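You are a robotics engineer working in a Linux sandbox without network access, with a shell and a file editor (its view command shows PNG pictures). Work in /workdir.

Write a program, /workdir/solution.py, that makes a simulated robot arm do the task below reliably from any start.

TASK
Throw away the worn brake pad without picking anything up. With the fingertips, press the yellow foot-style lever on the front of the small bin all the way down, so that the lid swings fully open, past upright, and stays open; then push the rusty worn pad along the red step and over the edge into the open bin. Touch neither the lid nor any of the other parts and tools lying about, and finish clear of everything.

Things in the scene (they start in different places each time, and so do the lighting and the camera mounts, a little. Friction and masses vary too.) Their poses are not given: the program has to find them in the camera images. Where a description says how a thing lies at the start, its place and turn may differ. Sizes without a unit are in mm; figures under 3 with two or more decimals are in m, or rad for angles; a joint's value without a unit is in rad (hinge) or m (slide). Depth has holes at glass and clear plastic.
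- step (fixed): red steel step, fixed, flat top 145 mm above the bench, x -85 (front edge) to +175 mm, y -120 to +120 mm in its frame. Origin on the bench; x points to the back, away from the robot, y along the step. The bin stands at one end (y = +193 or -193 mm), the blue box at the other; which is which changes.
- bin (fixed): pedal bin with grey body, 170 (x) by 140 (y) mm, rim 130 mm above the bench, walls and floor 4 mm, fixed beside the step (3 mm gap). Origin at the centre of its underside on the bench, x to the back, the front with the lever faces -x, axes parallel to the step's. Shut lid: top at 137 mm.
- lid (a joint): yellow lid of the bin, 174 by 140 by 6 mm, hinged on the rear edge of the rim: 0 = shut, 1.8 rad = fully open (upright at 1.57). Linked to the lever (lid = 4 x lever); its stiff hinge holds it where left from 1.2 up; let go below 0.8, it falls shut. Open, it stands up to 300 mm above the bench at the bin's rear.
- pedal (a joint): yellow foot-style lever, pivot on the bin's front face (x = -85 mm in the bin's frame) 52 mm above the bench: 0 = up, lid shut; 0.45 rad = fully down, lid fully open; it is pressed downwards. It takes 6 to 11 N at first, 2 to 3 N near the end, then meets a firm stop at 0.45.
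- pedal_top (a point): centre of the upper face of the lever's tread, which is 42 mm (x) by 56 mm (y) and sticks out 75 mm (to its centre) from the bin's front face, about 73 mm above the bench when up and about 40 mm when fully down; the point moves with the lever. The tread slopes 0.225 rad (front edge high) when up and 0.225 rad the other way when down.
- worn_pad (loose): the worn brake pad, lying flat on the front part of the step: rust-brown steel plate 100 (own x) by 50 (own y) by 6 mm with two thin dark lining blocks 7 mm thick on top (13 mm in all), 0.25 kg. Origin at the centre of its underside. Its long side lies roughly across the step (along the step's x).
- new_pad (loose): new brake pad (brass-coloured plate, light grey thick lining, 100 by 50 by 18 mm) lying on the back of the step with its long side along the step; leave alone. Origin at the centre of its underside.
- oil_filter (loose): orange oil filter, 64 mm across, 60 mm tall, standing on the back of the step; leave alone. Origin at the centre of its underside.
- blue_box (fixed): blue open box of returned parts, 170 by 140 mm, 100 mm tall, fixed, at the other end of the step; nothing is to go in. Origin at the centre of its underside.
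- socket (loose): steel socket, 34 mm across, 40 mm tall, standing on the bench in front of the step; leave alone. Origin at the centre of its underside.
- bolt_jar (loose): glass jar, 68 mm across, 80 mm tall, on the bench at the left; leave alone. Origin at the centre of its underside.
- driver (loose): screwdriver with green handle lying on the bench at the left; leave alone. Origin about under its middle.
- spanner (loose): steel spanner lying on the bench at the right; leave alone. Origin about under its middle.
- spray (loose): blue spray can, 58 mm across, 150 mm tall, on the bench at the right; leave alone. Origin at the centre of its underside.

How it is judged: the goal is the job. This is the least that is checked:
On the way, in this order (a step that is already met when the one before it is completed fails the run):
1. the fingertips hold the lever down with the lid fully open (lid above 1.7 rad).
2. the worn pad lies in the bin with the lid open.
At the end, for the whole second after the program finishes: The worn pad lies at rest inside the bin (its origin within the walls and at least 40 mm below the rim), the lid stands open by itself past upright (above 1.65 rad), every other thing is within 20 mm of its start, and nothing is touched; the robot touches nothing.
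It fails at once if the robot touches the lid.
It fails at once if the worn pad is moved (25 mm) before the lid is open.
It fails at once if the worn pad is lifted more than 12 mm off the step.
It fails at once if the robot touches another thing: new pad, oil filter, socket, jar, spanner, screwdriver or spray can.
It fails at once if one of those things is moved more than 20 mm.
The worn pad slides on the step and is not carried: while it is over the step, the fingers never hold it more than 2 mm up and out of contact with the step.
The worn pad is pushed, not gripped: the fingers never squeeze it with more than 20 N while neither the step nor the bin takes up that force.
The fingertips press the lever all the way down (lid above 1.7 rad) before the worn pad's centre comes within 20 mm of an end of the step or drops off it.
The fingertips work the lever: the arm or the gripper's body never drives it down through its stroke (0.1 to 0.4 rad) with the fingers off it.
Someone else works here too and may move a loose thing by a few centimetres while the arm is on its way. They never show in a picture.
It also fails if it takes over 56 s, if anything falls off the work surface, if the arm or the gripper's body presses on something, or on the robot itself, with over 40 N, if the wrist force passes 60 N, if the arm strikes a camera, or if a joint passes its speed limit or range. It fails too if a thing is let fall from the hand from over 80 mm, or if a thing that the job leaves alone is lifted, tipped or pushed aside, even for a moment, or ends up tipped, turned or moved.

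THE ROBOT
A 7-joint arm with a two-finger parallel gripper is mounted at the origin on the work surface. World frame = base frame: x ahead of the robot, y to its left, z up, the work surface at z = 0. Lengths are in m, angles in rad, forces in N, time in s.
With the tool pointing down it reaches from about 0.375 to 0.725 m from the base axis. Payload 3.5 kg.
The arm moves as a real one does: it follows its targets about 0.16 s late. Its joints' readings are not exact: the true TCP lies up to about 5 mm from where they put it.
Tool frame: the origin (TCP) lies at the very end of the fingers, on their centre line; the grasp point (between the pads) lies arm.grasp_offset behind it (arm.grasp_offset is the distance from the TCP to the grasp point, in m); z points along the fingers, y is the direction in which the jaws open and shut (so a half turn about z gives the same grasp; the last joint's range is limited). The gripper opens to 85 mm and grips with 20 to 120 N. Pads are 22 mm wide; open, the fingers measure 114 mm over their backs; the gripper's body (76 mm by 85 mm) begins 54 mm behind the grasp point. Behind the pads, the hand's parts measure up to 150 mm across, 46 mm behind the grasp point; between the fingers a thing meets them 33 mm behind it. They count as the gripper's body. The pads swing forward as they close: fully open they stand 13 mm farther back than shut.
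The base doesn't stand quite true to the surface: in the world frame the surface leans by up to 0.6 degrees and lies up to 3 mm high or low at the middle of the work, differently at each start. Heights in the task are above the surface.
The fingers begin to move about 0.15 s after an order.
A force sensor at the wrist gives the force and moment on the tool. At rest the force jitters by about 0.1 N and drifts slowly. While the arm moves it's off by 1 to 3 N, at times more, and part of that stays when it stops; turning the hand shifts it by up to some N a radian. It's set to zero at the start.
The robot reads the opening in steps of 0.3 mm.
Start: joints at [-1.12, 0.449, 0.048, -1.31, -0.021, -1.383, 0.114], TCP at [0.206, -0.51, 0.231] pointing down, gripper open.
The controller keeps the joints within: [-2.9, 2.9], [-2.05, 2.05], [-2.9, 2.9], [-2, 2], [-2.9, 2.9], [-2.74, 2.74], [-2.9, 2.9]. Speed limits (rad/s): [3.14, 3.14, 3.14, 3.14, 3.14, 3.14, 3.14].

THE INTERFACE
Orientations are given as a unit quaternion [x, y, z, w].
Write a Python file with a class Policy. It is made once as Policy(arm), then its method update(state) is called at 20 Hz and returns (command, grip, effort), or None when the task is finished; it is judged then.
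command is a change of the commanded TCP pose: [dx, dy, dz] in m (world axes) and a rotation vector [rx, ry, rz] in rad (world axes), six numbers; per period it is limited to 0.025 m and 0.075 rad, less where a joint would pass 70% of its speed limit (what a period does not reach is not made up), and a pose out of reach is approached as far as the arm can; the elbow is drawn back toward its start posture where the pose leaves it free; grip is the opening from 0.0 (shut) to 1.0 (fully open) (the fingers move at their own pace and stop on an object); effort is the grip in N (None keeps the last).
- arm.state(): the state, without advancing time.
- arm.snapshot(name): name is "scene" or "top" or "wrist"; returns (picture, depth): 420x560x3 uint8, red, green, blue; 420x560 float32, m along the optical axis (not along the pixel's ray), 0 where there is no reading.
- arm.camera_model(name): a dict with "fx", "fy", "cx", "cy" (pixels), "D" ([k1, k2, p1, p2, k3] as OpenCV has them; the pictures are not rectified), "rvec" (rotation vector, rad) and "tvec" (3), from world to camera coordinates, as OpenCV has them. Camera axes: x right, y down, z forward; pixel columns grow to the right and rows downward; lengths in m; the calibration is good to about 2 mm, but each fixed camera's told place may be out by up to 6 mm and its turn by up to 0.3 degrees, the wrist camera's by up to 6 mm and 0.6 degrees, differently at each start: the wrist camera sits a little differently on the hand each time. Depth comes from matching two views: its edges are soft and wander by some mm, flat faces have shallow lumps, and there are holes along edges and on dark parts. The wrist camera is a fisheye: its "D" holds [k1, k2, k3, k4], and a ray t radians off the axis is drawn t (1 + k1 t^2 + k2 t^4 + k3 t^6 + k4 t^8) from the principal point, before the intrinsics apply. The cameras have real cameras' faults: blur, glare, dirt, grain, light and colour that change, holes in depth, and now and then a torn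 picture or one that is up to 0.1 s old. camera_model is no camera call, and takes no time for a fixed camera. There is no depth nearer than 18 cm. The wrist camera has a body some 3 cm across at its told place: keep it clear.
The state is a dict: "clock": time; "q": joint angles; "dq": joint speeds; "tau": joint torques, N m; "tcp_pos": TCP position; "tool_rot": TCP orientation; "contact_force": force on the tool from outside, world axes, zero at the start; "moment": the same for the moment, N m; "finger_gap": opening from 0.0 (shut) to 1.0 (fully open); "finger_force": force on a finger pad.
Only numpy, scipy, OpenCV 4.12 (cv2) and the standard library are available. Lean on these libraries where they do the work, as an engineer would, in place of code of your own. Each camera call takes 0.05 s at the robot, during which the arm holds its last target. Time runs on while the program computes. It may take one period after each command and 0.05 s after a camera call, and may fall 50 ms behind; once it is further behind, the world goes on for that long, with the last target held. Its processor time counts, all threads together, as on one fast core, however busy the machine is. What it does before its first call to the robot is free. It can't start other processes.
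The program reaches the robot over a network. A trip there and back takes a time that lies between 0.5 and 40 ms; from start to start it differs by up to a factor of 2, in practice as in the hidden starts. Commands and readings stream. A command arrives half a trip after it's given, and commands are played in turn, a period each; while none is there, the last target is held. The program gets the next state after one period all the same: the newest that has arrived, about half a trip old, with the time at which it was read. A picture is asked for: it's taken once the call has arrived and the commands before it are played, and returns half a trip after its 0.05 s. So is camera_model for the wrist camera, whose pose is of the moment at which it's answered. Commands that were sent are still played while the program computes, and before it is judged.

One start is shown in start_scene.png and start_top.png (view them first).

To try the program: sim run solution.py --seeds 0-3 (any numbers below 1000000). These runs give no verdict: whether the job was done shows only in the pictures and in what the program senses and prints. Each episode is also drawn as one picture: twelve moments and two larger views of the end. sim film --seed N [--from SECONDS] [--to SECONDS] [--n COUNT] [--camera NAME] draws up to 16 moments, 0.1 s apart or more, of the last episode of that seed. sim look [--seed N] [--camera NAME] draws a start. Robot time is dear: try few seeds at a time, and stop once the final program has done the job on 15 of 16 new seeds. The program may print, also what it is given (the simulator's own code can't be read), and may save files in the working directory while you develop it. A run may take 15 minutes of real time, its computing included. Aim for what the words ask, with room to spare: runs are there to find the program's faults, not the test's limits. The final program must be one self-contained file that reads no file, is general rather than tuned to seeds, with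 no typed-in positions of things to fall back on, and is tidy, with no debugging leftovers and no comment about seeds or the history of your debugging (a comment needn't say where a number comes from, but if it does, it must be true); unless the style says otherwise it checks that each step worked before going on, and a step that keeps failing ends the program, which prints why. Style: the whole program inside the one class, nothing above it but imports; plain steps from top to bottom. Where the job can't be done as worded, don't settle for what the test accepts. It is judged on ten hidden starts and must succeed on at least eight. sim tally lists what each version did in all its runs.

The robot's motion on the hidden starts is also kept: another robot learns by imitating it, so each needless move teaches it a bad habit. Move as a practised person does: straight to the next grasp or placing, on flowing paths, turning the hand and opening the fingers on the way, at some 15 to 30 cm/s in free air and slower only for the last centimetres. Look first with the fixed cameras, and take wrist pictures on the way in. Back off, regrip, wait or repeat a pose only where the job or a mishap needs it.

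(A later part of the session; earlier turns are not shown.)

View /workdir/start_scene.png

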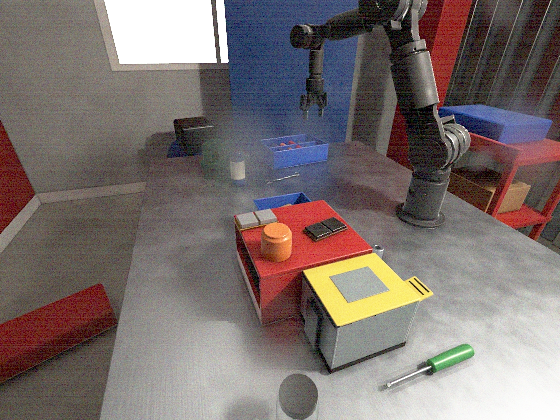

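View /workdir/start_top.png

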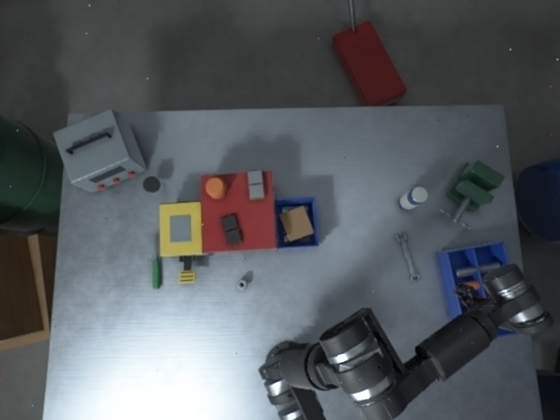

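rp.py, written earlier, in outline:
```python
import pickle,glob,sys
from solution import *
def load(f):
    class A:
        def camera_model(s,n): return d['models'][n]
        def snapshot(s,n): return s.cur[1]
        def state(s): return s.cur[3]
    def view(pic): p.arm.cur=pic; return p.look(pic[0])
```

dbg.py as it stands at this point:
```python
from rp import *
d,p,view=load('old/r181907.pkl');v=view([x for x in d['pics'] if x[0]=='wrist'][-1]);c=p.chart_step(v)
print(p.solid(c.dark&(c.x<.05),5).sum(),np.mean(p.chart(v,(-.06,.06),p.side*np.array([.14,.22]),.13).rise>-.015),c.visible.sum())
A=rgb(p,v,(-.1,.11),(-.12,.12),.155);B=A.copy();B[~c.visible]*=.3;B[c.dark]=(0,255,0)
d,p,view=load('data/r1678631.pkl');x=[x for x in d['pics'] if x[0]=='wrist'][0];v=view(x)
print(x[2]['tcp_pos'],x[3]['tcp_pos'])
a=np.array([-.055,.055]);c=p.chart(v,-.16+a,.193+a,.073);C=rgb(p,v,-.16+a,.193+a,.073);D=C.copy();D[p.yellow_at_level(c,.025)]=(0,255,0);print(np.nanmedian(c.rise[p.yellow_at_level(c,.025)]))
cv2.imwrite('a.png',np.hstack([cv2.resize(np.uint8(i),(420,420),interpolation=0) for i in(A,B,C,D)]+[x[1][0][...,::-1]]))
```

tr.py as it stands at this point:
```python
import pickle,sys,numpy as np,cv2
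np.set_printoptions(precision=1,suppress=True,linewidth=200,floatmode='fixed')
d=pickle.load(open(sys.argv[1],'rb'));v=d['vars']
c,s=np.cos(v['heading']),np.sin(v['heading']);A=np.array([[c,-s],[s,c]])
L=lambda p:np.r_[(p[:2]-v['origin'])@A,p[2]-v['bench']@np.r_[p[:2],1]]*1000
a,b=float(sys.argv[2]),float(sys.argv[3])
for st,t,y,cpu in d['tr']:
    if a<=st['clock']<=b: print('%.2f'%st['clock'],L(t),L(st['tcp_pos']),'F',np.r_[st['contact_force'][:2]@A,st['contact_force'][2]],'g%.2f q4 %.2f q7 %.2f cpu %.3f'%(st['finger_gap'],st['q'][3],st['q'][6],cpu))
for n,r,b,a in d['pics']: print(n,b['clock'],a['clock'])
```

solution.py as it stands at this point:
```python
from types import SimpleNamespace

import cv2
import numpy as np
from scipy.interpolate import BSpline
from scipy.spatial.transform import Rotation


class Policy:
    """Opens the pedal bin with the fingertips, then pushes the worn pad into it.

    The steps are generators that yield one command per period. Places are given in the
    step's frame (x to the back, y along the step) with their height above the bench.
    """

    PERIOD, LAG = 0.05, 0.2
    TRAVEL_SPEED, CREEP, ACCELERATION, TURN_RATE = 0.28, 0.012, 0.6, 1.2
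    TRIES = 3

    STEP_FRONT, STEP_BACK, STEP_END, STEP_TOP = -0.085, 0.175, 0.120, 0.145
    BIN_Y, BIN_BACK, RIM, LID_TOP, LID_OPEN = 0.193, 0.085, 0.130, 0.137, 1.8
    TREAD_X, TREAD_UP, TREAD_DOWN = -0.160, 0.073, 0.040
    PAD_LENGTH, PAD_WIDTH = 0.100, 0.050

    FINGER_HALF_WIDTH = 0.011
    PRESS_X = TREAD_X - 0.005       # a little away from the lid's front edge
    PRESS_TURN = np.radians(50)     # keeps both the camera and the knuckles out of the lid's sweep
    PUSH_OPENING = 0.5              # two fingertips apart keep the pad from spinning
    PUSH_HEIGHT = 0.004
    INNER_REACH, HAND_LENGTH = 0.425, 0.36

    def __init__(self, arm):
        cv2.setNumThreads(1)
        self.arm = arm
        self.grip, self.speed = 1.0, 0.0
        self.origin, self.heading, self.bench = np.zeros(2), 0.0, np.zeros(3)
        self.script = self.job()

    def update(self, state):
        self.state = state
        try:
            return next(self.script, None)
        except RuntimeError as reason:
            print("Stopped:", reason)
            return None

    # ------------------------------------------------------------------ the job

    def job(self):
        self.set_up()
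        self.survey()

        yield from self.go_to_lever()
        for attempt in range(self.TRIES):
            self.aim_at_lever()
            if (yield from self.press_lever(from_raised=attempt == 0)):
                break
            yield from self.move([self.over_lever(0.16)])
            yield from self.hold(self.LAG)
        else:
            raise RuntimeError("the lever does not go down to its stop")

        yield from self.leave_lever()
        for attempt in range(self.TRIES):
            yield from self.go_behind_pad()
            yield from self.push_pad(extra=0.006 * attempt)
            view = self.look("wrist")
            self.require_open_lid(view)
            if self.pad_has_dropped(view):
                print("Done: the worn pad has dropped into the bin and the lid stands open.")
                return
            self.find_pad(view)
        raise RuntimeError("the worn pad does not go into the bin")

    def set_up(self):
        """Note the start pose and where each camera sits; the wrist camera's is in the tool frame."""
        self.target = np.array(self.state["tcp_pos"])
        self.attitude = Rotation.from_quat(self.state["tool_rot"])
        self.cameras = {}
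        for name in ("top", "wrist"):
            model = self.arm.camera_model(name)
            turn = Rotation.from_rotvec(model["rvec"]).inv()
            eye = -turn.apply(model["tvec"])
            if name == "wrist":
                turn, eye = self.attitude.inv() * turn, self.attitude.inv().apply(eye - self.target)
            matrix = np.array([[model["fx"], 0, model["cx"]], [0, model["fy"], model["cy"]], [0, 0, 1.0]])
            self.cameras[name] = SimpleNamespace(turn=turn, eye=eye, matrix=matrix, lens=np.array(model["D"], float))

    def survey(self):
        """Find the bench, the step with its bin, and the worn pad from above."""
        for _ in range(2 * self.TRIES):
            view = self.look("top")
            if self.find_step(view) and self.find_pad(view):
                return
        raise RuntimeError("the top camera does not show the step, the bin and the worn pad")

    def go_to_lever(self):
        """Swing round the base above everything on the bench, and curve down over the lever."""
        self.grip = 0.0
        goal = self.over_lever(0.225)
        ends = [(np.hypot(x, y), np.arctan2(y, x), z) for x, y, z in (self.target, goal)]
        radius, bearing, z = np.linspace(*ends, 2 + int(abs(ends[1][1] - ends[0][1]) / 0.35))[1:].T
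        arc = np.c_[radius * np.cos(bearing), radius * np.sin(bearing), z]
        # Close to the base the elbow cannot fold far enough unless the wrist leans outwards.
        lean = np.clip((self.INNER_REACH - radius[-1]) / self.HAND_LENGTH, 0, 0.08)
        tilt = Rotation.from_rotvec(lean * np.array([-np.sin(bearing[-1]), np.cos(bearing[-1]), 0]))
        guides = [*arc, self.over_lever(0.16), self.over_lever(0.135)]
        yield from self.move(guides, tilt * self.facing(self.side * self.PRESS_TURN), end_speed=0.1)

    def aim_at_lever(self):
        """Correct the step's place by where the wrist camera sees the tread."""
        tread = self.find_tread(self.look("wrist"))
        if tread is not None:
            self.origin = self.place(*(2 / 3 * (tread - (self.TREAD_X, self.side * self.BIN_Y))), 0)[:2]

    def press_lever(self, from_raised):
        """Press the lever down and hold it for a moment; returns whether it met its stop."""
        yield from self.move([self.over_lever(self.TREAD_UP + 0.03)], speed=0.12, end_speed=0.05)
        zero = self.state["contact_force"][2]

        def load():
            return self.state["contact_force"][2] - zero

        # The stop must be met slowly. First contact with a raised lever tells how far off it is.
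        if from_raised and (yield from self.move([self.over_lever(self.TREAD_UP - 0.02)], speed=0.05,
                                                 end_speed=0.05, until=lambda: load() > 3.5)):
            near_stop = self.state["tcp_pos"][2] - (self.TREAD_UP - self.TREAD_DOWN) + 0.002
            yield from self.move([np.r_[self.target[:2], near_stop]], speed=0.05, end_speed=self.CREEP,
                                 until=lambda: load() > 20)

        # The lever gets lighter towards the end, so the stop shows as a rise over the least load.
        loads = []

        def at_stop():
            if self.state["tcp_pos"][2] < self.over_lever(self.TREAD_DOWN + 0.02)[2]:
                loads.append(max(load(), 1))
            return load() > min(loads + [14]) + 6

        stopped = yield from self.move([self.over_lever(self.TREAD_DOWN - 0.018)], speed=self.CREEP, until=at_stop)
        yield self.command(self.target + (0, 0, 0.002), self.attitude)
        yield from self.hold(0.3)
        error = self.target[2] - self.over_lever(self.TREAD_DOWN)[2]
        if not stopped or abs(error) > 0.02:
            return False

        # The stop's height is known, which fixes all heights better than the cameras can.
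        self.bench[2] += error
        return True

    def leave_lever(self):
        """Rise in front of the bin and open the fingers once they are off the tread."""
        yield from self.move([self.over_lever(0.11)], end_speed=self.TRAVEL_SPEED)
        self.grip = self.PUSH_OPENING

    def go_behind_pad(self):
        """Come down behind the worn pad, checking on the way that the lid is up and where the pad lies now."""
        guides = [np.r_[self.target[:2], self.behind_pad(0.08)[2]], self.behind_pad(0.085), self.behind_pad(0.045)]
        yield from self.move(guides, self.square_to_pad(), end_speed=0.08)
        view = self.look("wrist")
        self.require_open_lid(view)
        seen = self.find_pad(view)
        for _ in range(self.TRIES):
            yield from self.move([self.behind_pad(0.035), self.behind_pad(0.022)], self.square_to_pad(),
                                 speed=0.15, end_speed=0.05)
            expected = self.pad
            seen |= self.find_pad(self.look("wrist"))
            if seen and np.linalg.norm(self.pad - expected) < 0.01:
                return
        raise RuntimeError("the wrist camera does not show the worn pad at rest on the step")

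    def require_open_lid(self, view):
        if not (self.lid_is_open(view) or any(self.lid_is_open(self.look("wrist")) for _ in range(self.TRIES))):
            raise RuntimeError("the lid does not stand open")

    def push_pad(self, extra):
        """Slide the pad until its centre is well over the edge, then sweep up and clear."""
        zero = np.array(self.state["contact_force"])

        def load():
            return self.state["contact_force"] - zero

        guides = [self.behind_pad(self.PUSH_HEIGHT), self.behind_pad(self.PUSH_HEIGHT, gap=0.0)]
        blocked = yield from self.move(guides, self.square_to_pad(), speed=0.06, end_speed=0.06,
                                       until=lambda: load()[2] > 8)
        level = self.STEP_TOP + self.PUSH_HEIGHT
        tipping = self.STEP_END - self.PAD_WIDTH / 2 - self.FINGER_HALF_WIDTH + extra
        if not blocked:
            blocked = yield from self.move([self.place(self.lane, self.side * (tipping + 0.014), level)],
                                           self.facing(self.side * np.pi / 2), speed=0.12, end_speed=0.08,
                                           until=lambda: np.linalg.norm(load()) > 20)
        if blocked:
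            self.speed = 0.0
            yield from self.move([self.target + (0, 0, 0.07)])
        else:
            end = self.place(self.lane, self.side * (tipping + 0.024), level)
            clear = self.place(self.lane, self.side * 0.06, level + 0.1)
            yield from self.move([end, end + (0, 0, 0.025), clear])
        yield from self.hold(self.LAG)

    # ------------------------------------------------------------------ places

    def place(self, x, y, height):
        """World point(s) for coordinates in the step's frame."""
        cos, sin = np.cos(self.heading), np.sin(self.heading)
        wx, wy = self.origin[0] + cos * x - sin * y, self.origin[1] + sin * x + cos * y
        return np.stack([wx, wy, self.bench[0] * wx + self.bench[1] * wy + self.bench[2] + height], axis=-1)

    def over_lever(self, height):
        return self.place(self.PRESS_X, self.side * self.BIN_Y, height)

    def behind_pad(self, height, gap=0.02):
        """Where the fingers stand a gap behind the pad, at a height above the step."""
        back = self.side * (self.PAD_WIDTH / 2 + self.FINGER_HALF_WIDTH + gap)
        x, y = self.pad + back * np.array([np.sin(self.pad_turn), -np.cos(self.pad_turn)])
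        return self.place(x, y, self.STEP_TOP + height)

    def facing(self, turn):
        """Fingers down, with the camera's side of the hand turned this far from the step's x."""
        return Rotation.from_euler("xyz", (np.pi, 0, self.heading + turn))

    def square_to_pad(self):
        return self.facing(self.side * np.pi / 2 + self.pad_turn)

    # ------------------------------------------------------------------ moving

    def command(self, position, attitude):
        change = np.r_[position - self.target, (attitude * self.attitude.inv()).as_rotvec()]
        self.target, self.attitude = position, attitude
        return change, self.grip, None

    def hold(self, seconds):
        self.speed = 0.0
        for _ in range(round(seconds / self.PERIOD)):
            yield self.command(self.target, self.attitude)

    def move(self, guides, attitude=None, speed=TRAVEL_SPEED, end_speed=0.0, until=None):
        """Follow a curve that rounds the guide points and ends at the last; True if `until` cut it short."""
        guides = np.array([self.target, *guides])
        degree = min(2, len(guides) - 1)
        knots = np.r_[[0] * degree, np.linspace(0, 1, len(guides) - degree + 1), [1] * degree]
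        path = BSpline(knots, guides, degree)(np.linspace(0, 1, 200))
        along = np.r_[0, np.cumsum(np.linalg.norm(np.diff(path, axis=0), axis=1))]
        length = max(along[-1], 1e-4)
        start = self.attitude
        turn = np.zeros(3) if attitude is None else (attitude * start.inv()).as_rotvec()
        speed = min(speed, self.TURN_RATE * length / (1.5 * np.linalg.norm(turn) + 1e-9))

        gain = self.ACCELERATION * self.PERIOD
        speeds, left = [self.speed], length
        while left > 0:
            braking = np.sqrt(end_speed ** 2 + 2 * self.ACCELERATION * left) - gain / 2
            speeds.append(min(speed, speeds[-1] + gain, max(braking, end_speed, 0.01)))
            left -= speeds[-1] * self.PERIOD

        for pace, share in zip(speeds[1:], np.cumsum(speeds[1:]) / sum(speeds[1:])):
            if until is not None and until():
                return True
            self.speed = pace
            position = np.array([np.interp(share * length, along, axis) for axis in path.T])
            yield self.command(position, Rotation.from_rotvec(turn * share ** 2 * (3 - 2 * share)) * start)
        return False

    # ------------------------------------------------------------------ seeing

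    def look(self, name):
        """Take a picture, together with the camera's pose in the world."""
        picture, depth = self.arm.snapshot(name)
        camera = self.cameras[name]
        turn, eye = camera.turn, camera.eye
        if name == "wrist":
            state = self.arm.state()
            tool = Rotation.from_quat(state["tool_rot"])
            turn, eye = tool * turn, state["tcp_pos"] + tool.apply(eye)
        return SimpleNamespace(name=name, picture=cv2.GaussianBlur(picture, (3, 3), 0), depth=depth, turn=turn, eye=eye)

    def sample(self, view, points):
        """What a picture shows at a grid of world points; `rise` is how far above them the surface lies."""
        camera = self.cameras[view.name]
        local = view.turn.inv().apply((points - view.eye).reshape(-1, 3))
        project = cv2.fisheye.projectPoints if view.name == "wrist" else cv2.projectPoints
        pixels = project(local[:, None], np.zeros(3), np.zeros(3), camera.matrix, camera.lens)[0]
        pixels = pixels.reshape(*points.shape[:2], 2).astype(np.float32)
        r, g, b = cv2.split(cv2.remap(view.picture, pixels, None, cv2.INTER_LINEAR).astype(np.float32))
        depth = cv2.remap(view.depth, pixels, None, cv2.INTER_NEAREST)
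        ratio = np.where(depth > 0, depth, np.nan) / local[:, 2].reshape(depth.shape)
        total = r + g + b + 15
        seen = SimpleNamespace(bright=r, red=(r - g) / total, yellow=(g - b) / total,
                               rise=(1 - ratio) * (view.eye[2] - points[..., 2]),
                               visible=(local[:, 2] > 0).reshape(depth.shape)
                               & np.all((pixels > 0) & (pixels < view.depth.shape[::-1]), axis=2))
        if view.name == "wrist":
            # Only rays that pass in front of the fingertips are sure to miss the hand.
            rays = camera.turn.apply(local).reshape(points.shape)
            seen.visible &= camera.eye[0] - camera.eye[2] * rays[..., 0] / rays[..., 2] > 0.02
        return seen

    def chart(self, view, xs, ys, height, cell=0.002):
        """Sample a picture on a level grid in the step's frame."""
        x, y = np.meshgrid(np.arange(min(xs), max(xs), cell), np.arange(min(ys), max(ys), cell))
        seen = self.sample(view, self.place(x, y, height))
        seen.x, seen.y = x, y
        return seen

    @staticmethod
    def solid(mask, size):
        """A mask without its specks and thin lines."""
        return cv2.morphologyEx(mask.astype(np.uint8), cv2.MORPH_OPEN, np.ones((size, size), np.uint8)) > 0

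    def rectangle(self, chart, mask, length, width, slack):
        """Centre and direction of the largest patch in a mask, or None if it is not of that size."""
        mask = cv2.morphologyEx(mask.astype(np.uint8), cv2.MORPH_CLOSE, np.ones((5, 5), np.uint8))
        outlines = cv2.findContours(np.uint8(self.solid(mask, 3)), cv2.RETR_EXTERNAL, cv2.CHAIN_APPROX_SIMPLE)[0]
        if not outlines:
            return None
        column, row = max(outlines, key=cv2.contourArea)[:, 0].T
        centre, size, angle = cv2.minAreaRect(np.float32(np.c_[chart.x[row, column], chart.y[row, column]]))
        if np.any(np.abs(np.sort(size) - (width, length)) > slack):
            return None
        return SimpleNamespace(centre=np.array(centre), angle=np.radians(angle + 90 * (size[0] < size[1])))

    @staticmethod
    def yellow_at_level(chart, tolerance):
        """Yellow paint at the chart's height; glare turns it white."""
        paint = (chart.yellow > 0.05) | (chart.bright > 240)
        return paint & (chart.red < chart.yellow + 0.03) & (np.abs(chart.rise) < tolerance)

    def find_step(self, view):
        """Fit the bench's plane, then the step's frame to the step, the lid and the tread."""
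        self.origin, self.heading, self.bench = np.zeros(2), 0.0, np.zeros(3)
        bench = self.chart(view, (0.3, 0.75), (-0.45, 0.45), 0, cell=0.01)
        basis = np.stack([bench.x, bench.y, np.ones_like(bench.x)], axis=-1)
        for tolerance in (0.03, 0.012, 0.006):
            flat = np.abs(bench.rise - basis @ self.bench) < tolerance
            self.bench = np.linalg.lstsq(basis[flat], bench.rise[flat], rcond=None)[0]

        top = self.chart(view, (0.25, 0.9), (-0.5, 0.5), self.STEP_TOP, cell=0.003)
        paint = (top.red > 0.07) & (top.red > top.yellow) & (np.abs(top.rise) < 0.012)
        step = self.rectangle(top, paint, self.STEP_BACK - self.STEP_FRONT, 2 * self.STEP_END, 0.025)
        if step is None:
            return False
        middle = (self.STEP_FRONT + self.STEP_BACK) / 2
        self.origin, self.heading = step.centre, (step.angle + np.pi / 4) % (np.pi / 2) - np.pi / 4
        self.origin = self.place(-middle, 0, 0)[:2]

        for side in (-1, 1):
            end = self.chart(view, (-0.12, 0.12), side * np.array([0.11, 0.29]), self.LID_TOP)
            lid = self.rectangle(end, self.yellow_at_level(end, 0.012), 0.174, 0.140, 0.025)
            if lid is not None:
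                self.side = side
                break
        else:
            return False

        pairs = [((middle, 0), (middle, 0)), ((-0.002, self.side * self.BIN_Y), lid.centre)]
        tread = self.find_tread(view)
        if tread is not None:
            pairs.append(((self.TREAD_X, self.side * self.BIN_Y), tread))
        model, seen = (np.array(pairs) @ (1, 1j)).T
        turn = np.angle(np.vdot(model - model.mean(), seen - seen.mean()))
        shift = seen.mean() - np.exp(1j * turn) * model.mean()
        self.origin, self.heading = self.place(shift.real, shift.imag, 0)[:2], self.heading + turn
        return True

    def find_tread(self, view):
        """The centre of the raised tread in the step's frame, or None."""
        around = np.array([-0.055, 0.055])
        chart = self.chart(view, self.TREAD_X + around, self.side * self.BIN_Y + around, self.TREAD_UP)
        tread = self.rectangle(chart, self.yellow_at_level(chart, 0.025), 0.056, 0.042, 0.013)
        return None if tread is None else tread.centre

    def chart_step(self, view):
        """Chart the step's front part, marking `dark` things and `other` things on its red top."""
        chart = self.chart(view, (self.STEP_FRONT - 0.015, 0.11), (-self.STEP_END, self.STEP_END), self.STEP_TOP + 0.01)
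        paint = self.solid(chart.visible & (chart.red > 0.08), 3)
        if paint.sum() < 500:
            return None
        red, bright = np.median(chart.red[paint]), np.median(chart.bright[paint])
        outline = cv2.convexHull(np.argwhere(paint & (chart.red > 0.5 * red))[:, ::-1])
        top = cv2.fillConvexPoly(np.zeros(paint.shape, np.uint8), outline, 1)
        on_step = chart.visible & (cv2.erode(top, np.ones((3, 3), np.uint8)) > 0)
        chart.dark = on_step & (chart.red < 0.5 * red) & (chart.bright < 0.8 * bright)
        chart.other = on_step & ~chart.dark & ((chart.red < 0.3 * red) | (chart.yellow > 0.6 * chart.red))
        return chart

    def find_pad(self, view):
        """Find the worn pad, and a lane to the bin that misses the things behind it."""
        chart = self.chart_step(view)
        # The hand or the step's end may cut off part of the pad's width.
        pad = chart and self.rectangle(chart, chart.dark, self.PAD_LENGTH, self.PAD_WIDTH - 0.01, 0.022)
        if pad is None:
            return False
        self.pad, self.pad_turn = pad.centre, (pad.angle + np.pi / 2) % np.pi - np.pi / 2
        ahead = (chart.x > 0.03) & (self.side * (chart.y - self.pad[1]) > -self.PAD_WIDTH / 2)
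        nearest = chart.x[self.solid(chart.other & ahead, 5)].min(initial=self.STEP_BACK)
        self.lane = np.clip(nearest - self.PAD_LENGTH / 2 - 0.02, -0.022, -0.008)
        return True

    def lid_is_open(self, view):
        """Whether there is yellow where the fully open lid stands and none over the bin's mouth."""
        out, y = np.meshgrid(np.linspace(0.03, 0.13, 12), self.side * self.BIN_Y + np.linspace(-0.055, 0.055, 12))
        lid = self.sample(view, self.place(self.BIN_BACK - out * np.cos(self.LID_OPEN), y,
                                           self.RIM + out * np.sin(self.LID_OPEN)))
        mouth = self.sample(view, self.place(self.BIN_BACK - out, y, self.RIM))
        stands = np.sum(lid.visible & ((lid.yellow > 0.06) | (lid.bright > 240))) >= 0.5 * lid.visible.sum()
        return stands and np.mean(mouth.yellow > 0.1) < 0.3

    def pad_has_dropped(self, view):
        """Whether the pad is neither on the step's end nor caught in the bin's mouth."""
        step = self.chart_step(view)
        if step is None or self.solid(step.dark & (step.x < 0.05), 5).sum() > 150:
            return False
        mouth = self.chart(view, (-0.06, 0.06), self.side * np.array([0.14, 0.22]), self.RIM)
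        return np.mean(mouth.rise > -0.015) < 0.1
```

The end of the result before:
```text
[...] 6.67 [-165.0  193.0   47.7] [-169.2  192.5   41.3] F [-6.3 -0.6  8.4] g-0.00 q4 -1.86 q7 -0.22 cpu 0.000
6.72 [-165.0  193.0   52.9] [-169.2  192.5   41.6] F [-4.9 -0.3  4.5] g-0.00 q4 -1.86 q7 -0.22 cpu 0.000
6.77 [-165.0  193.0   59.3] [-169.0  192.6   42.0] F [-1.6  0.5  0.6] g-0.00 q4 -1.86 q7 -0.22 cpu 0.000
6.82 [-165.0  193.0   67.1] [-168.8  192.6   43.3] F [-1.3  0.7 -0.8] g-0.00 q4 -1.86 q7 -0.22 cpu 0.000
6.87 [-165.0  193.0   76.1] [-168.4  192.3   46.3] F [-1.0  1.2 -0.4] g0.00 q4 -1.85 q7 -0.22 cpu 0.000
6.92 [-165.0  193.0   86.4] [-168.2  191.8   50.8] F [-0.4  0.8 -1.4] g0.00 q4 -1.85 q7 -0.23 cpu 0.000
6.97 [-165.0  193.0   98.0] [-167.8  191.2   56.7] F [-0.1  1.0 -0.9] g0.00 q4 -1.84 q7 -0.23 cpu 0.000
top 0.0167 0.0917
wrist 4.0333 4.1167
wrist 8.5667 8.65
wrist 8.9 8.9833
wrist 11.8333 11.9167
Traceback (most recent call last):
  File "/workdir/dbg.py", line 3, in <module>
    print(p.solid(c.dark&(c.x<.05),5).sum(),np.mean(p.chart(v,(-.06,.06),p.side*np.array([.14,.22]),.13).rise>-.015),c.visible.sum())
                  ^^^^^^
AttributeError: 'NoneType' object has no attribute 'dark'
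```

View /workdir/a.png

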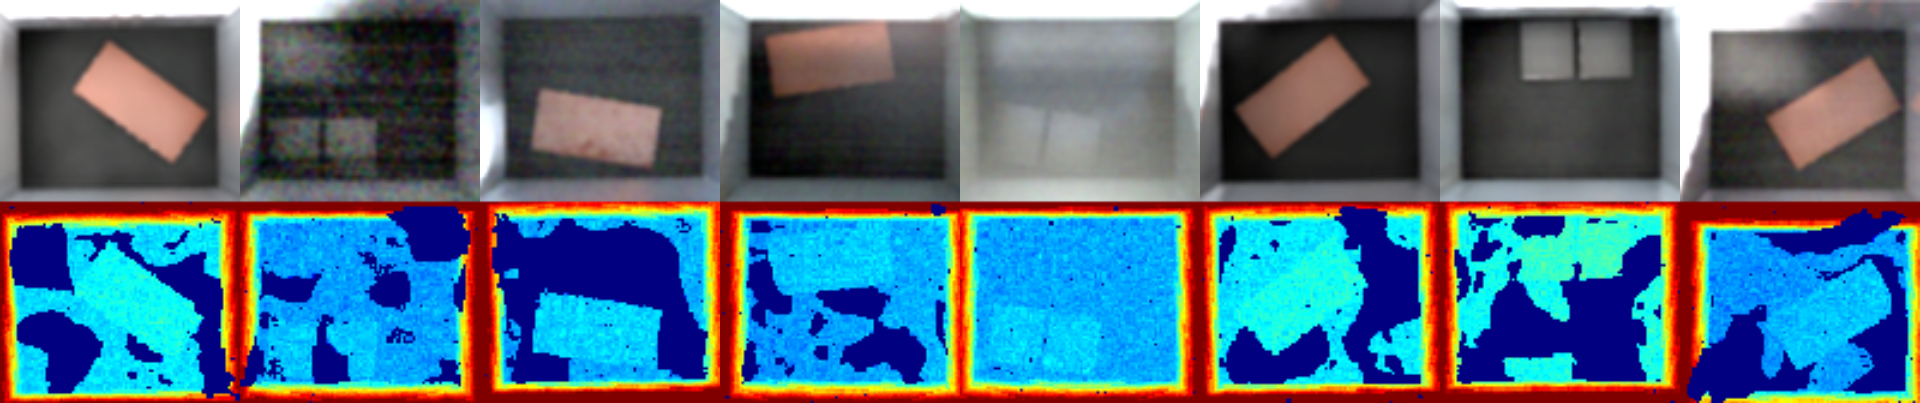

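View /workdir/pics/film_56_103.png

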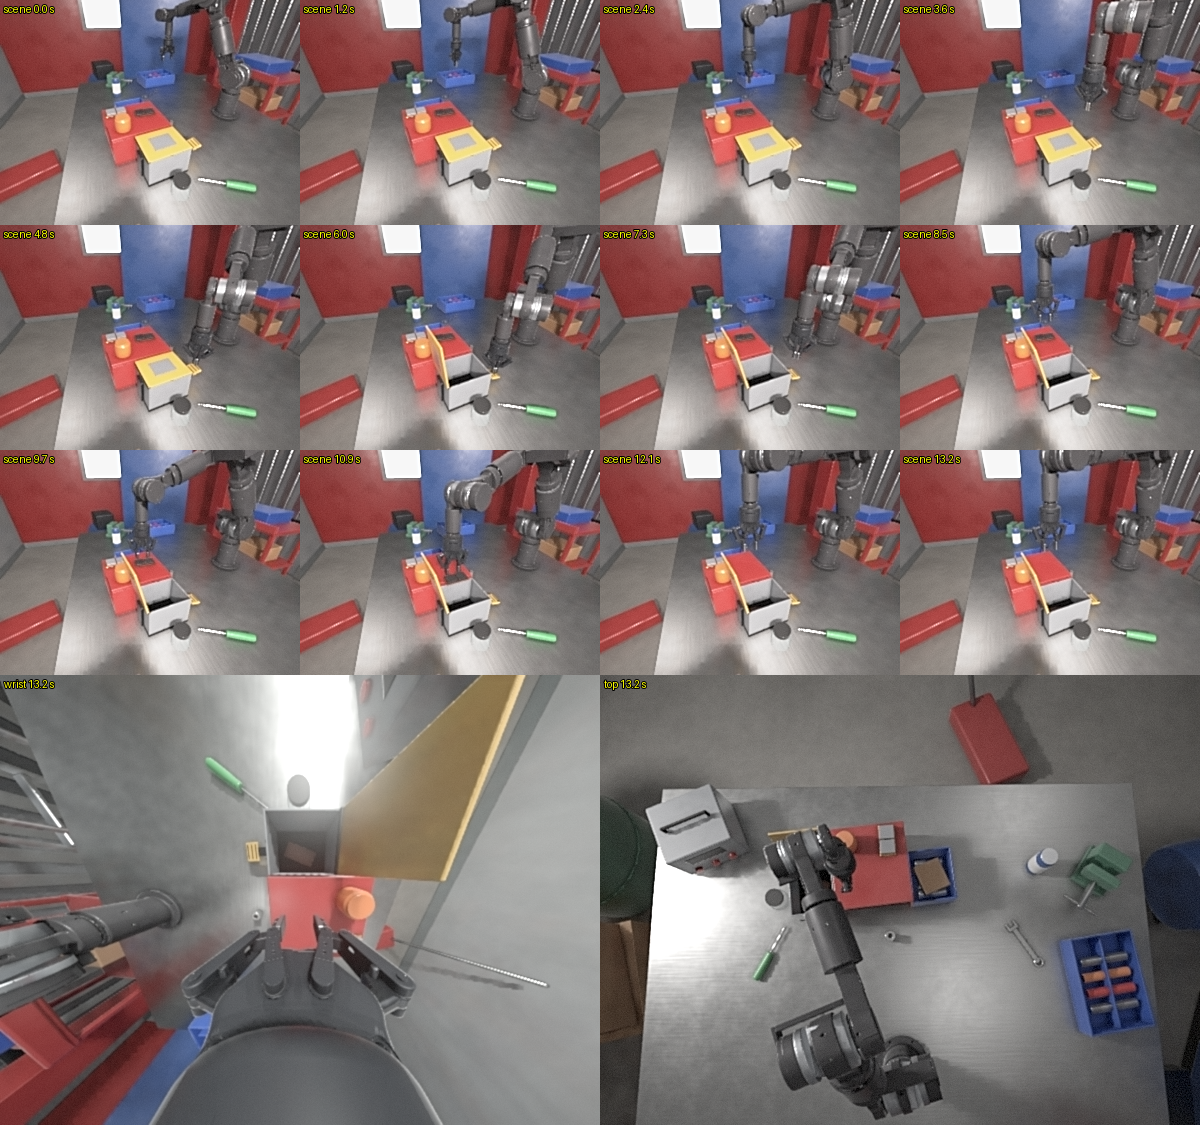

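```bash
cd /workdir; cat > dbg.py <<'E'
from rp import *
rows=[]
for f in ['data/r1678631.pkl','data/r577195.pkl']:
  d,p,view=load(f);W=[x for x in d['pics'] if x[0]=='wrist'];x=W[0];v=view(x)
  a=np.array([-.055,.055]);y=p.side*.193;c=p.chart(v,-.16+a,y+a,.073);C=rgb(p,v,-.16+a,y+a,.073);D=C.copy();D[p.yellow_at_level(c,.025)]=(0,255,0);print(np.nanmedian(c.rise[p.yellow_at_level(c,.025)]))
  A=rgb(p,view(W[1]),(-.13,.13),(-.15,.15),.145);B=rgb(p,view(W[-1]),(-.13,.13),(-.15,.15),.145)
  for I in A,B: cv2.rectangle(I,(22,15),(140,135),(0,255,0))
  rows.append(np.hstack([cv2.resize(np.uint8(i),(360,420),interpolation=0) for i in(A,B,C,D)]+[x[1][0][...,::-1]]))
cv2.imwrite('a.png',np.vstack(rows))
E
python3 dbg.py
```

View /workdir/a.png

```text
-0.005875253952040857
-0.011090650190905493
```

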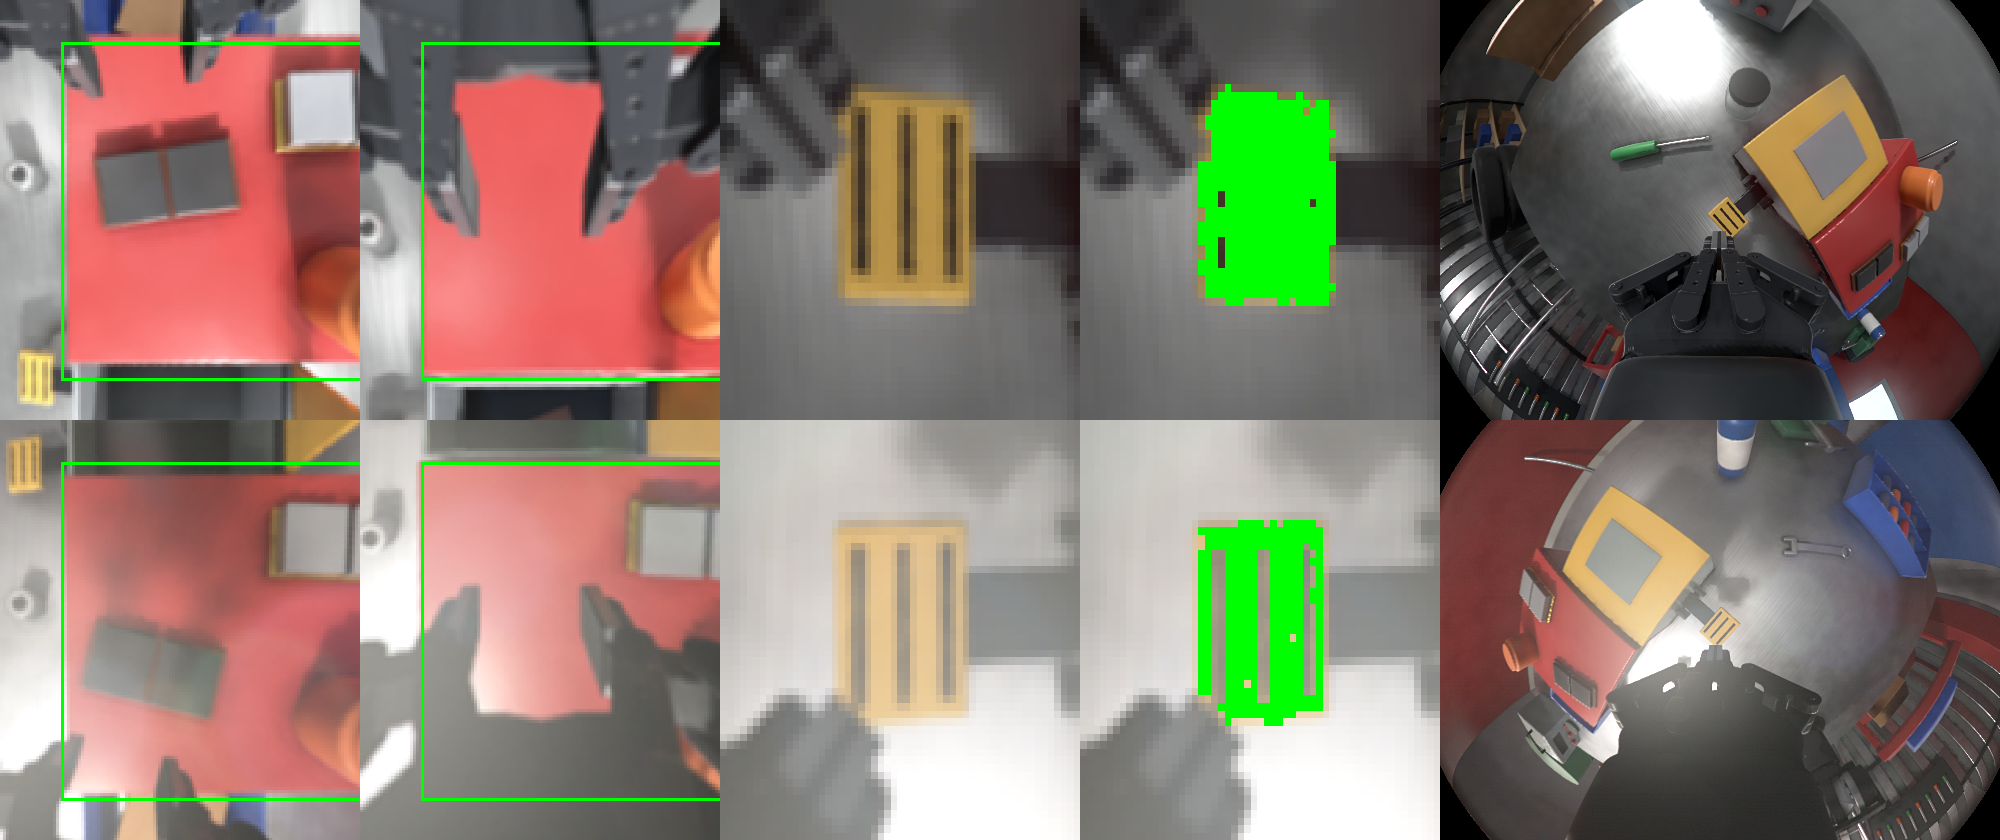

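```bash
cd /workdir; sed -i 's/PRESS_X = TREAD_X - 0.005 /PRESS_X = TREAD_X - 0.003 /; s/chart.bright < 0.8 \* bright/chart.bright < 0.85 * bright/' solution.py; mv data/r*.pkl old/
mk(){ cat solution.py hook.py > $1; cat >> $1; }
mk f1.py <<'E'
_R=Policy
class Policy(_R):
    def survey(s): _R.survey(s); s.pad=s.pad+(0.0,s.side*0.04)
    def push_pad(s,extra): yield from _R.push_pad(s,extra if extra else -0.035)
E
mk f2.py <<'E'
_R=Policy
class Policy(_R):
    n=0
    def survey(s): _R.survey(s); s.pad=s.pad+(0.035,-s.side*0.02)
    def aim_at_lever(s):
        _R.aim_at_lever(s); s.n+=1
        s.PRESS_X=-0.21 if s.n==1 else -0.163
E
(sim run f1.py --seeds 104 & sim run f2.py --seeds 105; wait) | grep -v -e printed -e "run$"
```

```text
seed 105: ran (10.05 s, 0.07 s of it while the program computed)
  peaks (forces smoothed over 0.04 s; joint_speed as a share of its limit): {'wrist_N': 12.75, 'joint_speed': 0.39}
      top tread [ 0.013 -0.003]
     0.00 top pad True [-0.027 -0.012] -0.045 lane -0.008
      wrist tread [-0.012 -0.012]
      press True side -1 r 0.423 q4 -1.967 dz -0.0065 meas-cmd 0.0005 F 3.7
    Stopped: the lid does not stand open
    /workdir/data/r516351.pkl
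seed 105 drawn, picture: /workdir/pics/film_58_105.png
seed 104: ran (16.0 s, 0.07 s of it while the program computed)
  peaks (forces smoothed over 0.04 s; joint_speed as a share of its limit): {'wrist_N': 15.76, 'joint_speed': 0.4}
      top tread [ 0.004 -0.004]
     0.00 top pad True [-0.0154 -0.0176] -0.077 lane -0.008
      wrist tread [ 0.006 -0.006]
      press True side 1 r 0.487 q4 -1.814 dz 0.0030 meas-cmd 0.0033 F 9.7
     8.12 wrist pad True [-0.0114 -0.0129] -0.091 lane -0.008
     8.62 wrist pad True [-0.0147 -0.0249] -0.083 lane -0.008
     8.96 wrist pad True [-0.0147 -0.0232] -0.083 lane -0.008
     11.61 wrist pad True [-0.008  0.1  ] 0.0 lane -0.008
     12.26 wrist pad True [-0.008  0.101] 0.0 lane -0.008
     12.60 wrist pad True [-0.009  0.101] 0.0 lane -0.008
    Done: the worn pad has dropped into the bin and the lid stands open.
    /workdir/data/r667402.pkl
seed 104 drawn, picture: /workdir/pics/film_57_104.png
```

```bash
cd /workdir; python3 tr.py data/r516351.pkl 2.8 7.2 | cut -c1-90; sim film --seed 105 --from 2.8 --to 7 --n 12 --camera wrist
```

```bash
cd /workdir; sleep 15; cp $(ls -t pics/part_*105.png | head -1) a.png
```

View /workdir/a.png

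```text
2.83 [-195.3 -190.9  118.1] [-172.5 -187.8  132.7] F [-0.6  0.2  0.0] g0.00 q4 -1.82 q7 0.
2.88 [-200.3 -191.6  115.2] [-177.3 -188.7  129.8] F [0.5 0.3 0.0] g0.00 q4 -1.83 q7 0.67 
2.92 [-204.7 -192.2  112.6] [-182.3 -189.5  127.1] F [ 0.3 -0.3  0.8] g0.00 q4 -1.85 q7 0.
2.98 [-207.9 -192.7  110.8] [-187.2 -190.3  124.2] F [-0.2 -1.0 -0.5] g0.00 q4 -1.86 q7 0.
3.02 [-210.0 -193.0  109.5] [-192.2 -191.1  121.4] F [-0.7 -0.4 -0.2] g0.00 q4 -1.88 q7 0.
3.08 [-210.0 -193.0  107.0] [-197.1 -191.8  118.7] F [-1.0 -0.7 -0.7] g0.00 q4 -1.89 q7 0.
3.12 [-210.0 -193.0  104.5] [-201.8 -192.5  116.2] F [-0.4 -0.5 -1.0] g0.00 q4 -1.90 q7 0.
3.17 [-210.0 -193.0  102.0] [-206.3 -193.1  114.1] F [-1.2 -0.7 -0.2] g0.00 q4 -1.91 q7 0.
3.23 [-210.0 -193.0   99.5] [-209.4 -193.9  112.1] F [-0.3 -0.6 -0.0] g0.00 q4 -1.92 q7 0.
3.27 [-210.0 -193.0   97.0] [-210.7 -195.0  110.6] F [-0.4 -1.0  0.2] g0.00 q4 -1.93 q7 0.
3.33 [-210.0 -193.0   94.5] [-211.1 -195.1  108.8] F [-0.2 -0.8  0.9] g0.00 q4 -1.93 q7 0.
3.38 [-210.0 -193.0   92.0] [-210.9 -194.4  106.5] F [-0.2 -0.1  1.4] g0.00 q4 -1.93 q7 0.
3.42 [-210.0 -193.0   89.5] [-210.9 -193.9  103.9] F [-0.3  0.3  0.5] g0.00 q4 -1.94 q7 0.
3.48 [-210.0 -193.0   87.0] [-210.8 -193.5  101.2] F [-0.2  0.5  0.7] g0.00 q4 -1.94 q7 0.
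3.52 [-210.0 -193.0   84.5] [-210.8 -193.2   98.5] F [-0.6  0.6  0.4] g0.00 q4 -1.94 q7 0.
3.58 [-210.0 -193.0   82.0] [-210.8 -193.1   95.9] F [-0.3  0.9  0.4] g0.00 q4 -1.94 q7 0.
3.62 [-210.0 -193.0   79.5] [-210.8 -193.1   93.2] F [-0.2  0.4 -0.7] g0.00 q4 -1.94 q7 0.
3.67 [-210.0 -193.0   77.0] [-210.9 -193.2   90.6] F [-0.2  0.2  0.3] g0.00 q4 -1.95 q7 0.
3.73 [-210.0 -193.0   74.5] [-210.9 -193.3   88.0] F [-0.0  0.1  0.0] g0.00 q4 -1.95 q7 0.
3.77 [-210.0 -193.0   72.0] [-211.0 -193.4   85.5] F [ 0.1 -0.3 -0.3] g0.00 q4 -1.95 q7 0.
3.83 [-210.0 -193.0   69.5] [-211.0 -193.4   82.9] F [-0.5 -0.2 -0.3] g0.00 q4 -1.95 q7 0.
3.88 [-210.0 -193.0   67.0] [-211.0 -193.5   80.4] F [-0.5 -0.3  0.0] g0.00 q4 -1.95 q7 0.
3.92 [-210.0 -193.0   64.5] [-211.0 -193.6   77.9] F [-0.6  0.0  0.9] g0.00 q4 -1.95 q7 0.
3.98 [-210.0 -193.0   62.0] [-211.1 -193.6   75.4] F [-0.7 -0.4  0.7] g0.00 q4 -1.96 q7 0.
4.03 [-210.0 -193.0   59.5] [-211.1 -193.6   72.8] F [-0.8  0.3 -0.0] g0.00 q4 -1.96 q7 0.
4.08 [-210.0 -193.0   58.9] [-211.1 -193.7   70.3] F [-0.7 -0.1  0.3] g0.00 q4 -1.96 q7 0.
4.12 [-210.0 -193.0   58.3] [-211.1 -193.7   67.8] F [-0.7 -0.1  0.2] g0.00 q4 -1.96 q7 0.
4.17 [-210.0 -193.0   57.7] [-211.1 -193.7   65.4] F [-0.5 -0.5  0.6] g0.00 q4 -1.96 q7 0.
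4.22 [-210.0 -193.0   57.1] [-211.2 -193.7   63.3] F [-1.0  0.1 -0.4] g0.00 q4 -1.96 q7 0.
4.28 [-210.0 -193.0   56.5] [-211.2 -193.7   61.8] F [-0.4  0.3  0.3] g0.00 q4 -1.96 q7 0.
4.33 [-210.0 -193.0   55.9] [-211.2 -193.7   60.7] F [-0.3  0.2  0.0] g0.00 q4 -1.96 q7 0.
4.38 [-210.0 -193.0   55.3] [-211.1 -193.7   59.8] F [-0.1 -0.0  0.2] g0.00 q4 -1.96 q7 0.
4.42 [-210.0 -193.0   54.7] [-211.1 -193.7   59.1] F [-0.2 -0.2  0.0] g0.00 q4 -1.96 q7 0.
4.47 [-210.0 -193.0   54.1] [-211.1 -193.7   58.4] F [-0.5 -0.2  0.0] g0.00 q4 -1.96 q7 0.
4.53 [-210.0 -193.0   53.5] [-211.1 -193.7   57.8] F [ 0.2 -0.2  0.2] g0.00 q4 -1.96 q7 0.
4.58 [-210.0 -193.0   53.0] [-211.1 -193.7   57.1] F [ 0.0  0.3 -0.3] g0.00 q4 -1.96 q7 0.
4.62 [-210.0 -193.0   52.4] [-211.1 -193.7   56.5] F [0.1 0.2 0.2] g0.00 q4 -1.96 q7 0.59 
4.67 [-210.0 -193.0   51.8] [-211.1 -193.7   55.9] F [-0.2  0.3  0.2] g0.00 q4 -1.96 q7 0.
4.72 [-210.0 -193.0   51.2] [-211.1 -193.7   55.3] F [ 0.2 -0.0  0.1] g0.00 q4 -1.96 q7 0.
4.78 [-210.0 -193.0   50.6] [-211.1 -193.7   54.7] F [-0.4 -0.1  0.3] g0.00 q4 -1.96 q7 0.
4.83 [-210.0 -193.0   50.0] [-211.1 -193.7   54.1] F [-0.3  0.6  0.2] g0.00 q4 -1.96 q7 0.
4.88 [-210.0 -193.0   49.4] [-211.1 -193.7   53.5] F [-0.5 -0.0  0.1] g0.00 q4 -1.96 q7 0.
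4.92 [-210.0 -193.0   48.8] [-211.1 -193.7   52.9] F [-0.7  0.1  0.4] g0.00 q4 -1.96 q7 0.
4.97 [-210.0 -193.0   48.2] [-211.1 -193.7   52.3] F [-0.4  0.1 -0.1] g0.00 q4 -1.96 q7 0.
5.03 [-210.0 -193.0   47.6] [-211.1 -193.7   51.7] F [-0.5  0.3  0.1] g0.00 q4 -1.96 q7 0.
5.08 [-210.0 -193.0   47.0] [-211.1 -193.7   51.1] F [-0.3  0.1  0.1] g0.00 q4 -1.96 q7 0.
5.12 [-210.0 -193.0   46.4] [-211.1 -193.7   50.5] F [-0.4  0.7 -0.1] g0.00 q4 -1.96 q7 0.
5.17 [-210.0 -193.0   45.8] [-211.1 -193.7   49.9] F [-0.4  0.7  0.6] g0.00 q4 -1.96 q7 0.
5.22 [-210.0 -193.0   45.2] [-211.1 -193.7   49.3] F [-0.1  0.3  0.1] g0.00 q4 -1.96 q7 0.
5.28 [-210.0 -193.0   44.6] [-211.1 -193.7   48.7] F [-0.6 -0.2  0.2] g0.00 q4 -1.96 q7 0.
5.33 [-210.0 -193.0   44.0] [-211.1 -193.7   48.1] F [-0.5  0.1 -0.1] g0.00 q4 -1.96 q7 0.
5.38 [-210.0 -193.0   43.4] [-211.1 -193.7   47.5] F [-0.5 -0.2  0.0] g0.00 q4 -1.96 q7 0.
5.42 [-210.0 -193.0   42.8] [-211.1 -193.7   46.9] F [-0.8  0.0 -0.1] g0.00 q4 -1.96 q7 0.
5.47 [-210.0 -193.0   42.2] [-211.1 -193.7   46.3] F [-0.6 -0.1 -0.0] g0.00 q4 -1.96 q7 0.
5.53 [-210.0 -193.0   41.6] [-211.1 -193.7   45.7] F [-0.5 -0.3  0.4] g0.00 q4 -1.96 q7 0.
5.58 [-210.0 -193.0   41.0] [-211.1 -193.7   45.1] F [-0.7 -0.4  0.7] g-0.00 q4 -1.96 q7 0
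5.62 [-210.0 -193.0   40.4] [-211.3 -193.7   44.5] F [-1.7  0.4  1.7] g-0.00 q4 -1.96 q7 0
5.67 [-210.0 -193.0   39.8] [-211.6 -193.9   43.9] F [-2.7  0.8  3.0] g-0.00 q4 -1.97 q7 0
5.72 [-210.0 -193.0   39.2] [-211.9 -194.1   43.3] F [-4.0  1.6  3.9] g-0.00 q4 -1.97 q7 0
5.78 [-210.0 -193.0   38.6] [-212.2 -194.4   42.7] F [-5.3  1.8  5.5] g-0.00 q4 -1.97 q7 0
5.83 [-210.0 -193.0   38.0] [-212.5 -194.8   42.1] F [-6.2  1.3  6.2] g-0.00 q4 -1.97 q7 0
5.88 [-210.0 -193.0   40.0] [-212.8 -194.9   41.6] F [-7.1  1.3  7.9] g-0.00 q4 -1.97 q7 0
5.92 [-210.0 -193.0   40.0] [-213.1 -194.9   41.0] F [-9.0  1.2  8.7] g-0.00 q4 -1.97 q7 0
5.97 [-210.0 -193.0   40.0] [-213.3 -194.9   40.5] F [-9.1  1.3  9.0] g-0.00 q4 -1.97 q7 0
6.03 [-210.0 -193.0   40.0] [-213.4 -194.9   40.3] F [-8.0  0.8  7.0] g-0.00 q4 -1.97 q7 0
6.08 [-210.0 -193.0   40.0] [-213.5 -194.9   40.4] F [-6.8  0.5  5.7] g-0.00 q4 -1.97 q7 0
6.12 [-210.0 -193.0   40.0] [-213.5 -194.9   40.4] F [-5.9 -0.1  4.6] g-0.00 q4 -1.97 q7 0
6.17 [-210.0 -193.0   40.0] [-213.5 -194.8   40.4] F [-5.0 -0.3  3.9] g-0.00 q4 -1.97 q7 0
6.22 [-210.0 -193.0   41.3] [-213.6 -194.8   40.4] F [-4.3 -0.9  3.7] g-0.00 q4 -1.97 q7 0
6.28 [-210.0 -193.0   43.9] [-213.6 -194.7   40.5] F [-4.2 -1.4  3.6] g-0.00 q4 -1.97 q7 0
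6.33 [-210.0 -193.0   47.7] [-213.5 -194.6   40.5] F [-5.8 -1.5  3.8] g-0.00 q4 -1.97 q7 0
6.38 [-210.0 -193.0   52.9] [-213.4 -194.6   40.7] F [-7.0 -1.0  4.2] g-0.00 q4 -1.97 q7 0
6.42 [-210.0 -193.0   59.3] [-213.5 -194.5   40.9] F [-4.4 -0.6  0.6] g-0.00 q4 -1.97 q7 0
6.47 [-210.0 -193.0   67.1] [-212.9 -193.9   42.3] F [-1.4  0.6 -0.3] g-0.00 q4 -1.96 q7 0
6.53 [-210.0 -193.0   76.1] [-211.9 -193.6   45.5] F [-0.2 -0.5 -0.9] g-0.00 q4 -1.96 q7 0
6.58 [-210.0 -193.0   86.4] [-211.2 -193.6   50.0] F [-1.2  0.2 -0.5] g0.00 q4 -1.96 q7 0.
6.62 [-210.0 -193.0   98.0] [-210.8 -193.4   55.7] F [-0.8 -0.6 -0.2] g0.00 q4 -1.95 q7 0.
6.67 [-210.0 -193.0  110.0] [-210.6 -193.3   62.5] F [-0.6 -1.4  1.2] g0.00 q4 -1.94 q7 0.
6.72 [-209.6 -192.5  123.9] [-210.5 -193.3   70.5] F [-1.1  0.5  0.8] g0.00 q4 -1.94 q7 0.
6.78 [-208.2 -190.9  137.6] [-210.4 -193.3   79.7] F [ 0.3  1.5 -0.2] g0.00 q4 -1.93 q7 0.
6.83 [-205.7 -188.0  150.9] [-210.3 -193.3   90.0] F [-0.2 -1.3  0.6] g0.00 q4 -1.92 q7 0.
6.88 [-202.0 -183.7  163.6] [-210.1 -193.1  101.4] F [-0.1 -0.3 -0.2] g0.00 q4 -1.90 q7 0.
6.92 [-197.2 -178.0  175.3] [-209.7 -192.6  113.8] F [-0.2 -0.7  0.1] g0.01 q4 -1.89 q7 0.
6.97 [-191.2 -171.1  185.7] [-208.8 -191.4  126.6] F [ 0.4 -1.0 -0.0] g0.08 q4 -1.87 q7 0.
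7.03 [-184.3 -163.1  194.7] [-206.9 -189.3  139.6] F [0.1 1.0 0.1] g0.17 q4 -1.85 q7 0.60 
7.08 [-176.7 -154.3  202.2] [-204.1 -186.5  152.2] F [-1.1 -1.4  1.3] g0.26 q4 -1.83 q7 0.
7.12 [-168.7 -144.9  208.5] [-200.4 -182.5  164.3] F [-0.4 -1.7 -0.6] g0.35 q4 -1.80 q7 0.
7.17 [-160.3 -135.1  213.6] [-195.4 -176.8  175.4] F [-0.8 -1.7  1.5] g0.43 q4 -1.78 q7 0.
top 0.025 0.1083
wrist 2.375 2.475
wrist 8.375 8.4667
wrist 8.4667 8.5583
wrist 8.5583 8.65
wrist 8.65 8.7333
picture: /workdir/pics/part_4_105.png
```

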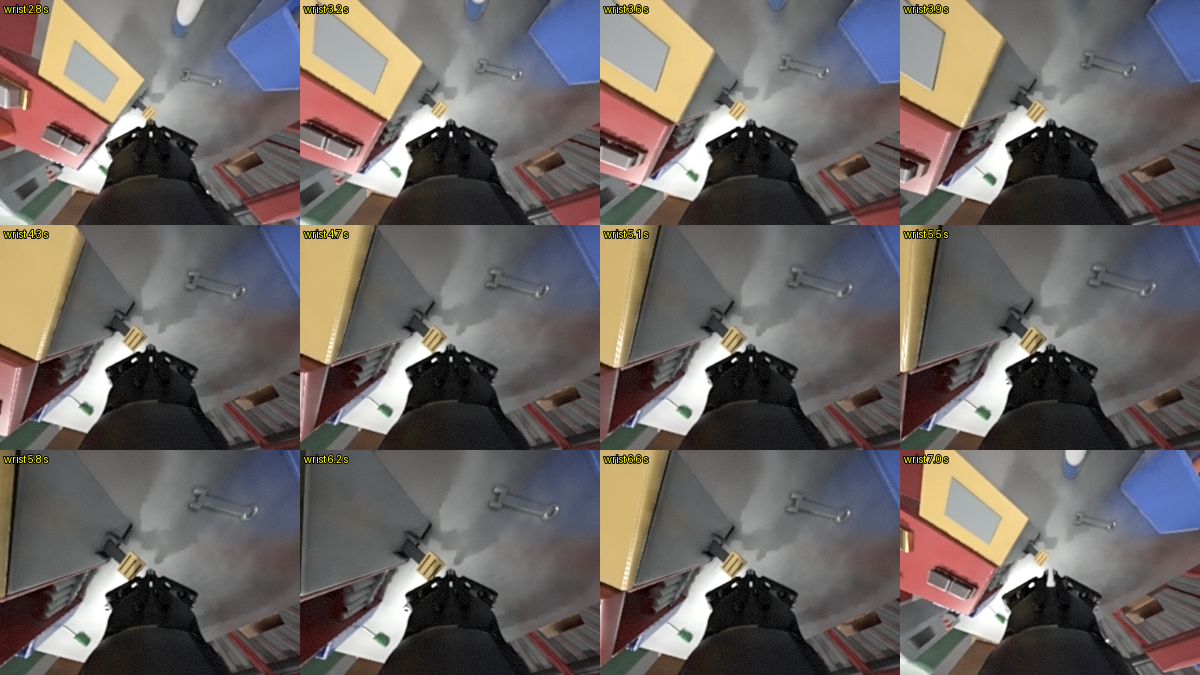

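```bash
cd /workdir; for f in old/r702270 old/r790068 old/r577195 old/r1678631; do echo $f; python3 - $f.pkl <<'E'
import pickle,sys,numpy as np
d=pickle.load(open(sys.argv[1],'rb'));v=d['vars']
c,s=np.cos(v['heading']),np.sin(v['heading']);A=np.array([[c,-s],[s,c]])
o=[]
for st,t,_,_ in d['tr'][-45:-6]:
    p=st['tcp_pos'];y=((p[:2]-v['origin'])@A)[1]*v['side']*1000;z=(p[2]-v['bench']@np.r_[p[:2],1]-.145)*1000
    if y>72 and z<30:o.append('y%.0f z%.0f F%.0f/%.0f'%(y,z,(st['contact_force'][:2]@A)[1]*v['side'],st['contact_force'][2]))
print(' | '.join(o))
E
done
```

```text
old/r702270
y74 z6 F-1/4 | y80 z6 F-0/3 | y85 z6 F-2/2 | y92 z6 F-1/1 | y98 z8 F1/0 | y103 z12 F2/1 | y107 z17 F5/-0 | y106 z24 F3/1
old/r790068
y73 z6 F-3/7 | y79 z6 F-4/6 | y84 z6 F-4/7 | y90 z6 F-3/6 | y95 z6 F-3/3 | y100 z7 F-2/1 | y105 z10 F0/1 | y110 z14 F2/1 | y111 z22 F2/1
old/r577195
y75 z6 F-2/1 | y81 z6 F-2/1 | y87 z6 F-2/1 | y92 z7 F-2/1 | y98 z7 F-1/2 | y103 z10 F-1/2 | y108 z13 F-1/-1 | y112 z20 F2/-1 | y110 z28 F1/-0
old/r1678631
y72 z5 F-1/-0 | y78 z5 F-1/-1 | y84 z5 F0/0 | y89 z5 F-1/0 | y94 z6 F-2/1 | y99 z8 F-1/2 | y103 z11 F0/-0 | y107 z16 F3/-2 | y106 z23 F1/-1
```

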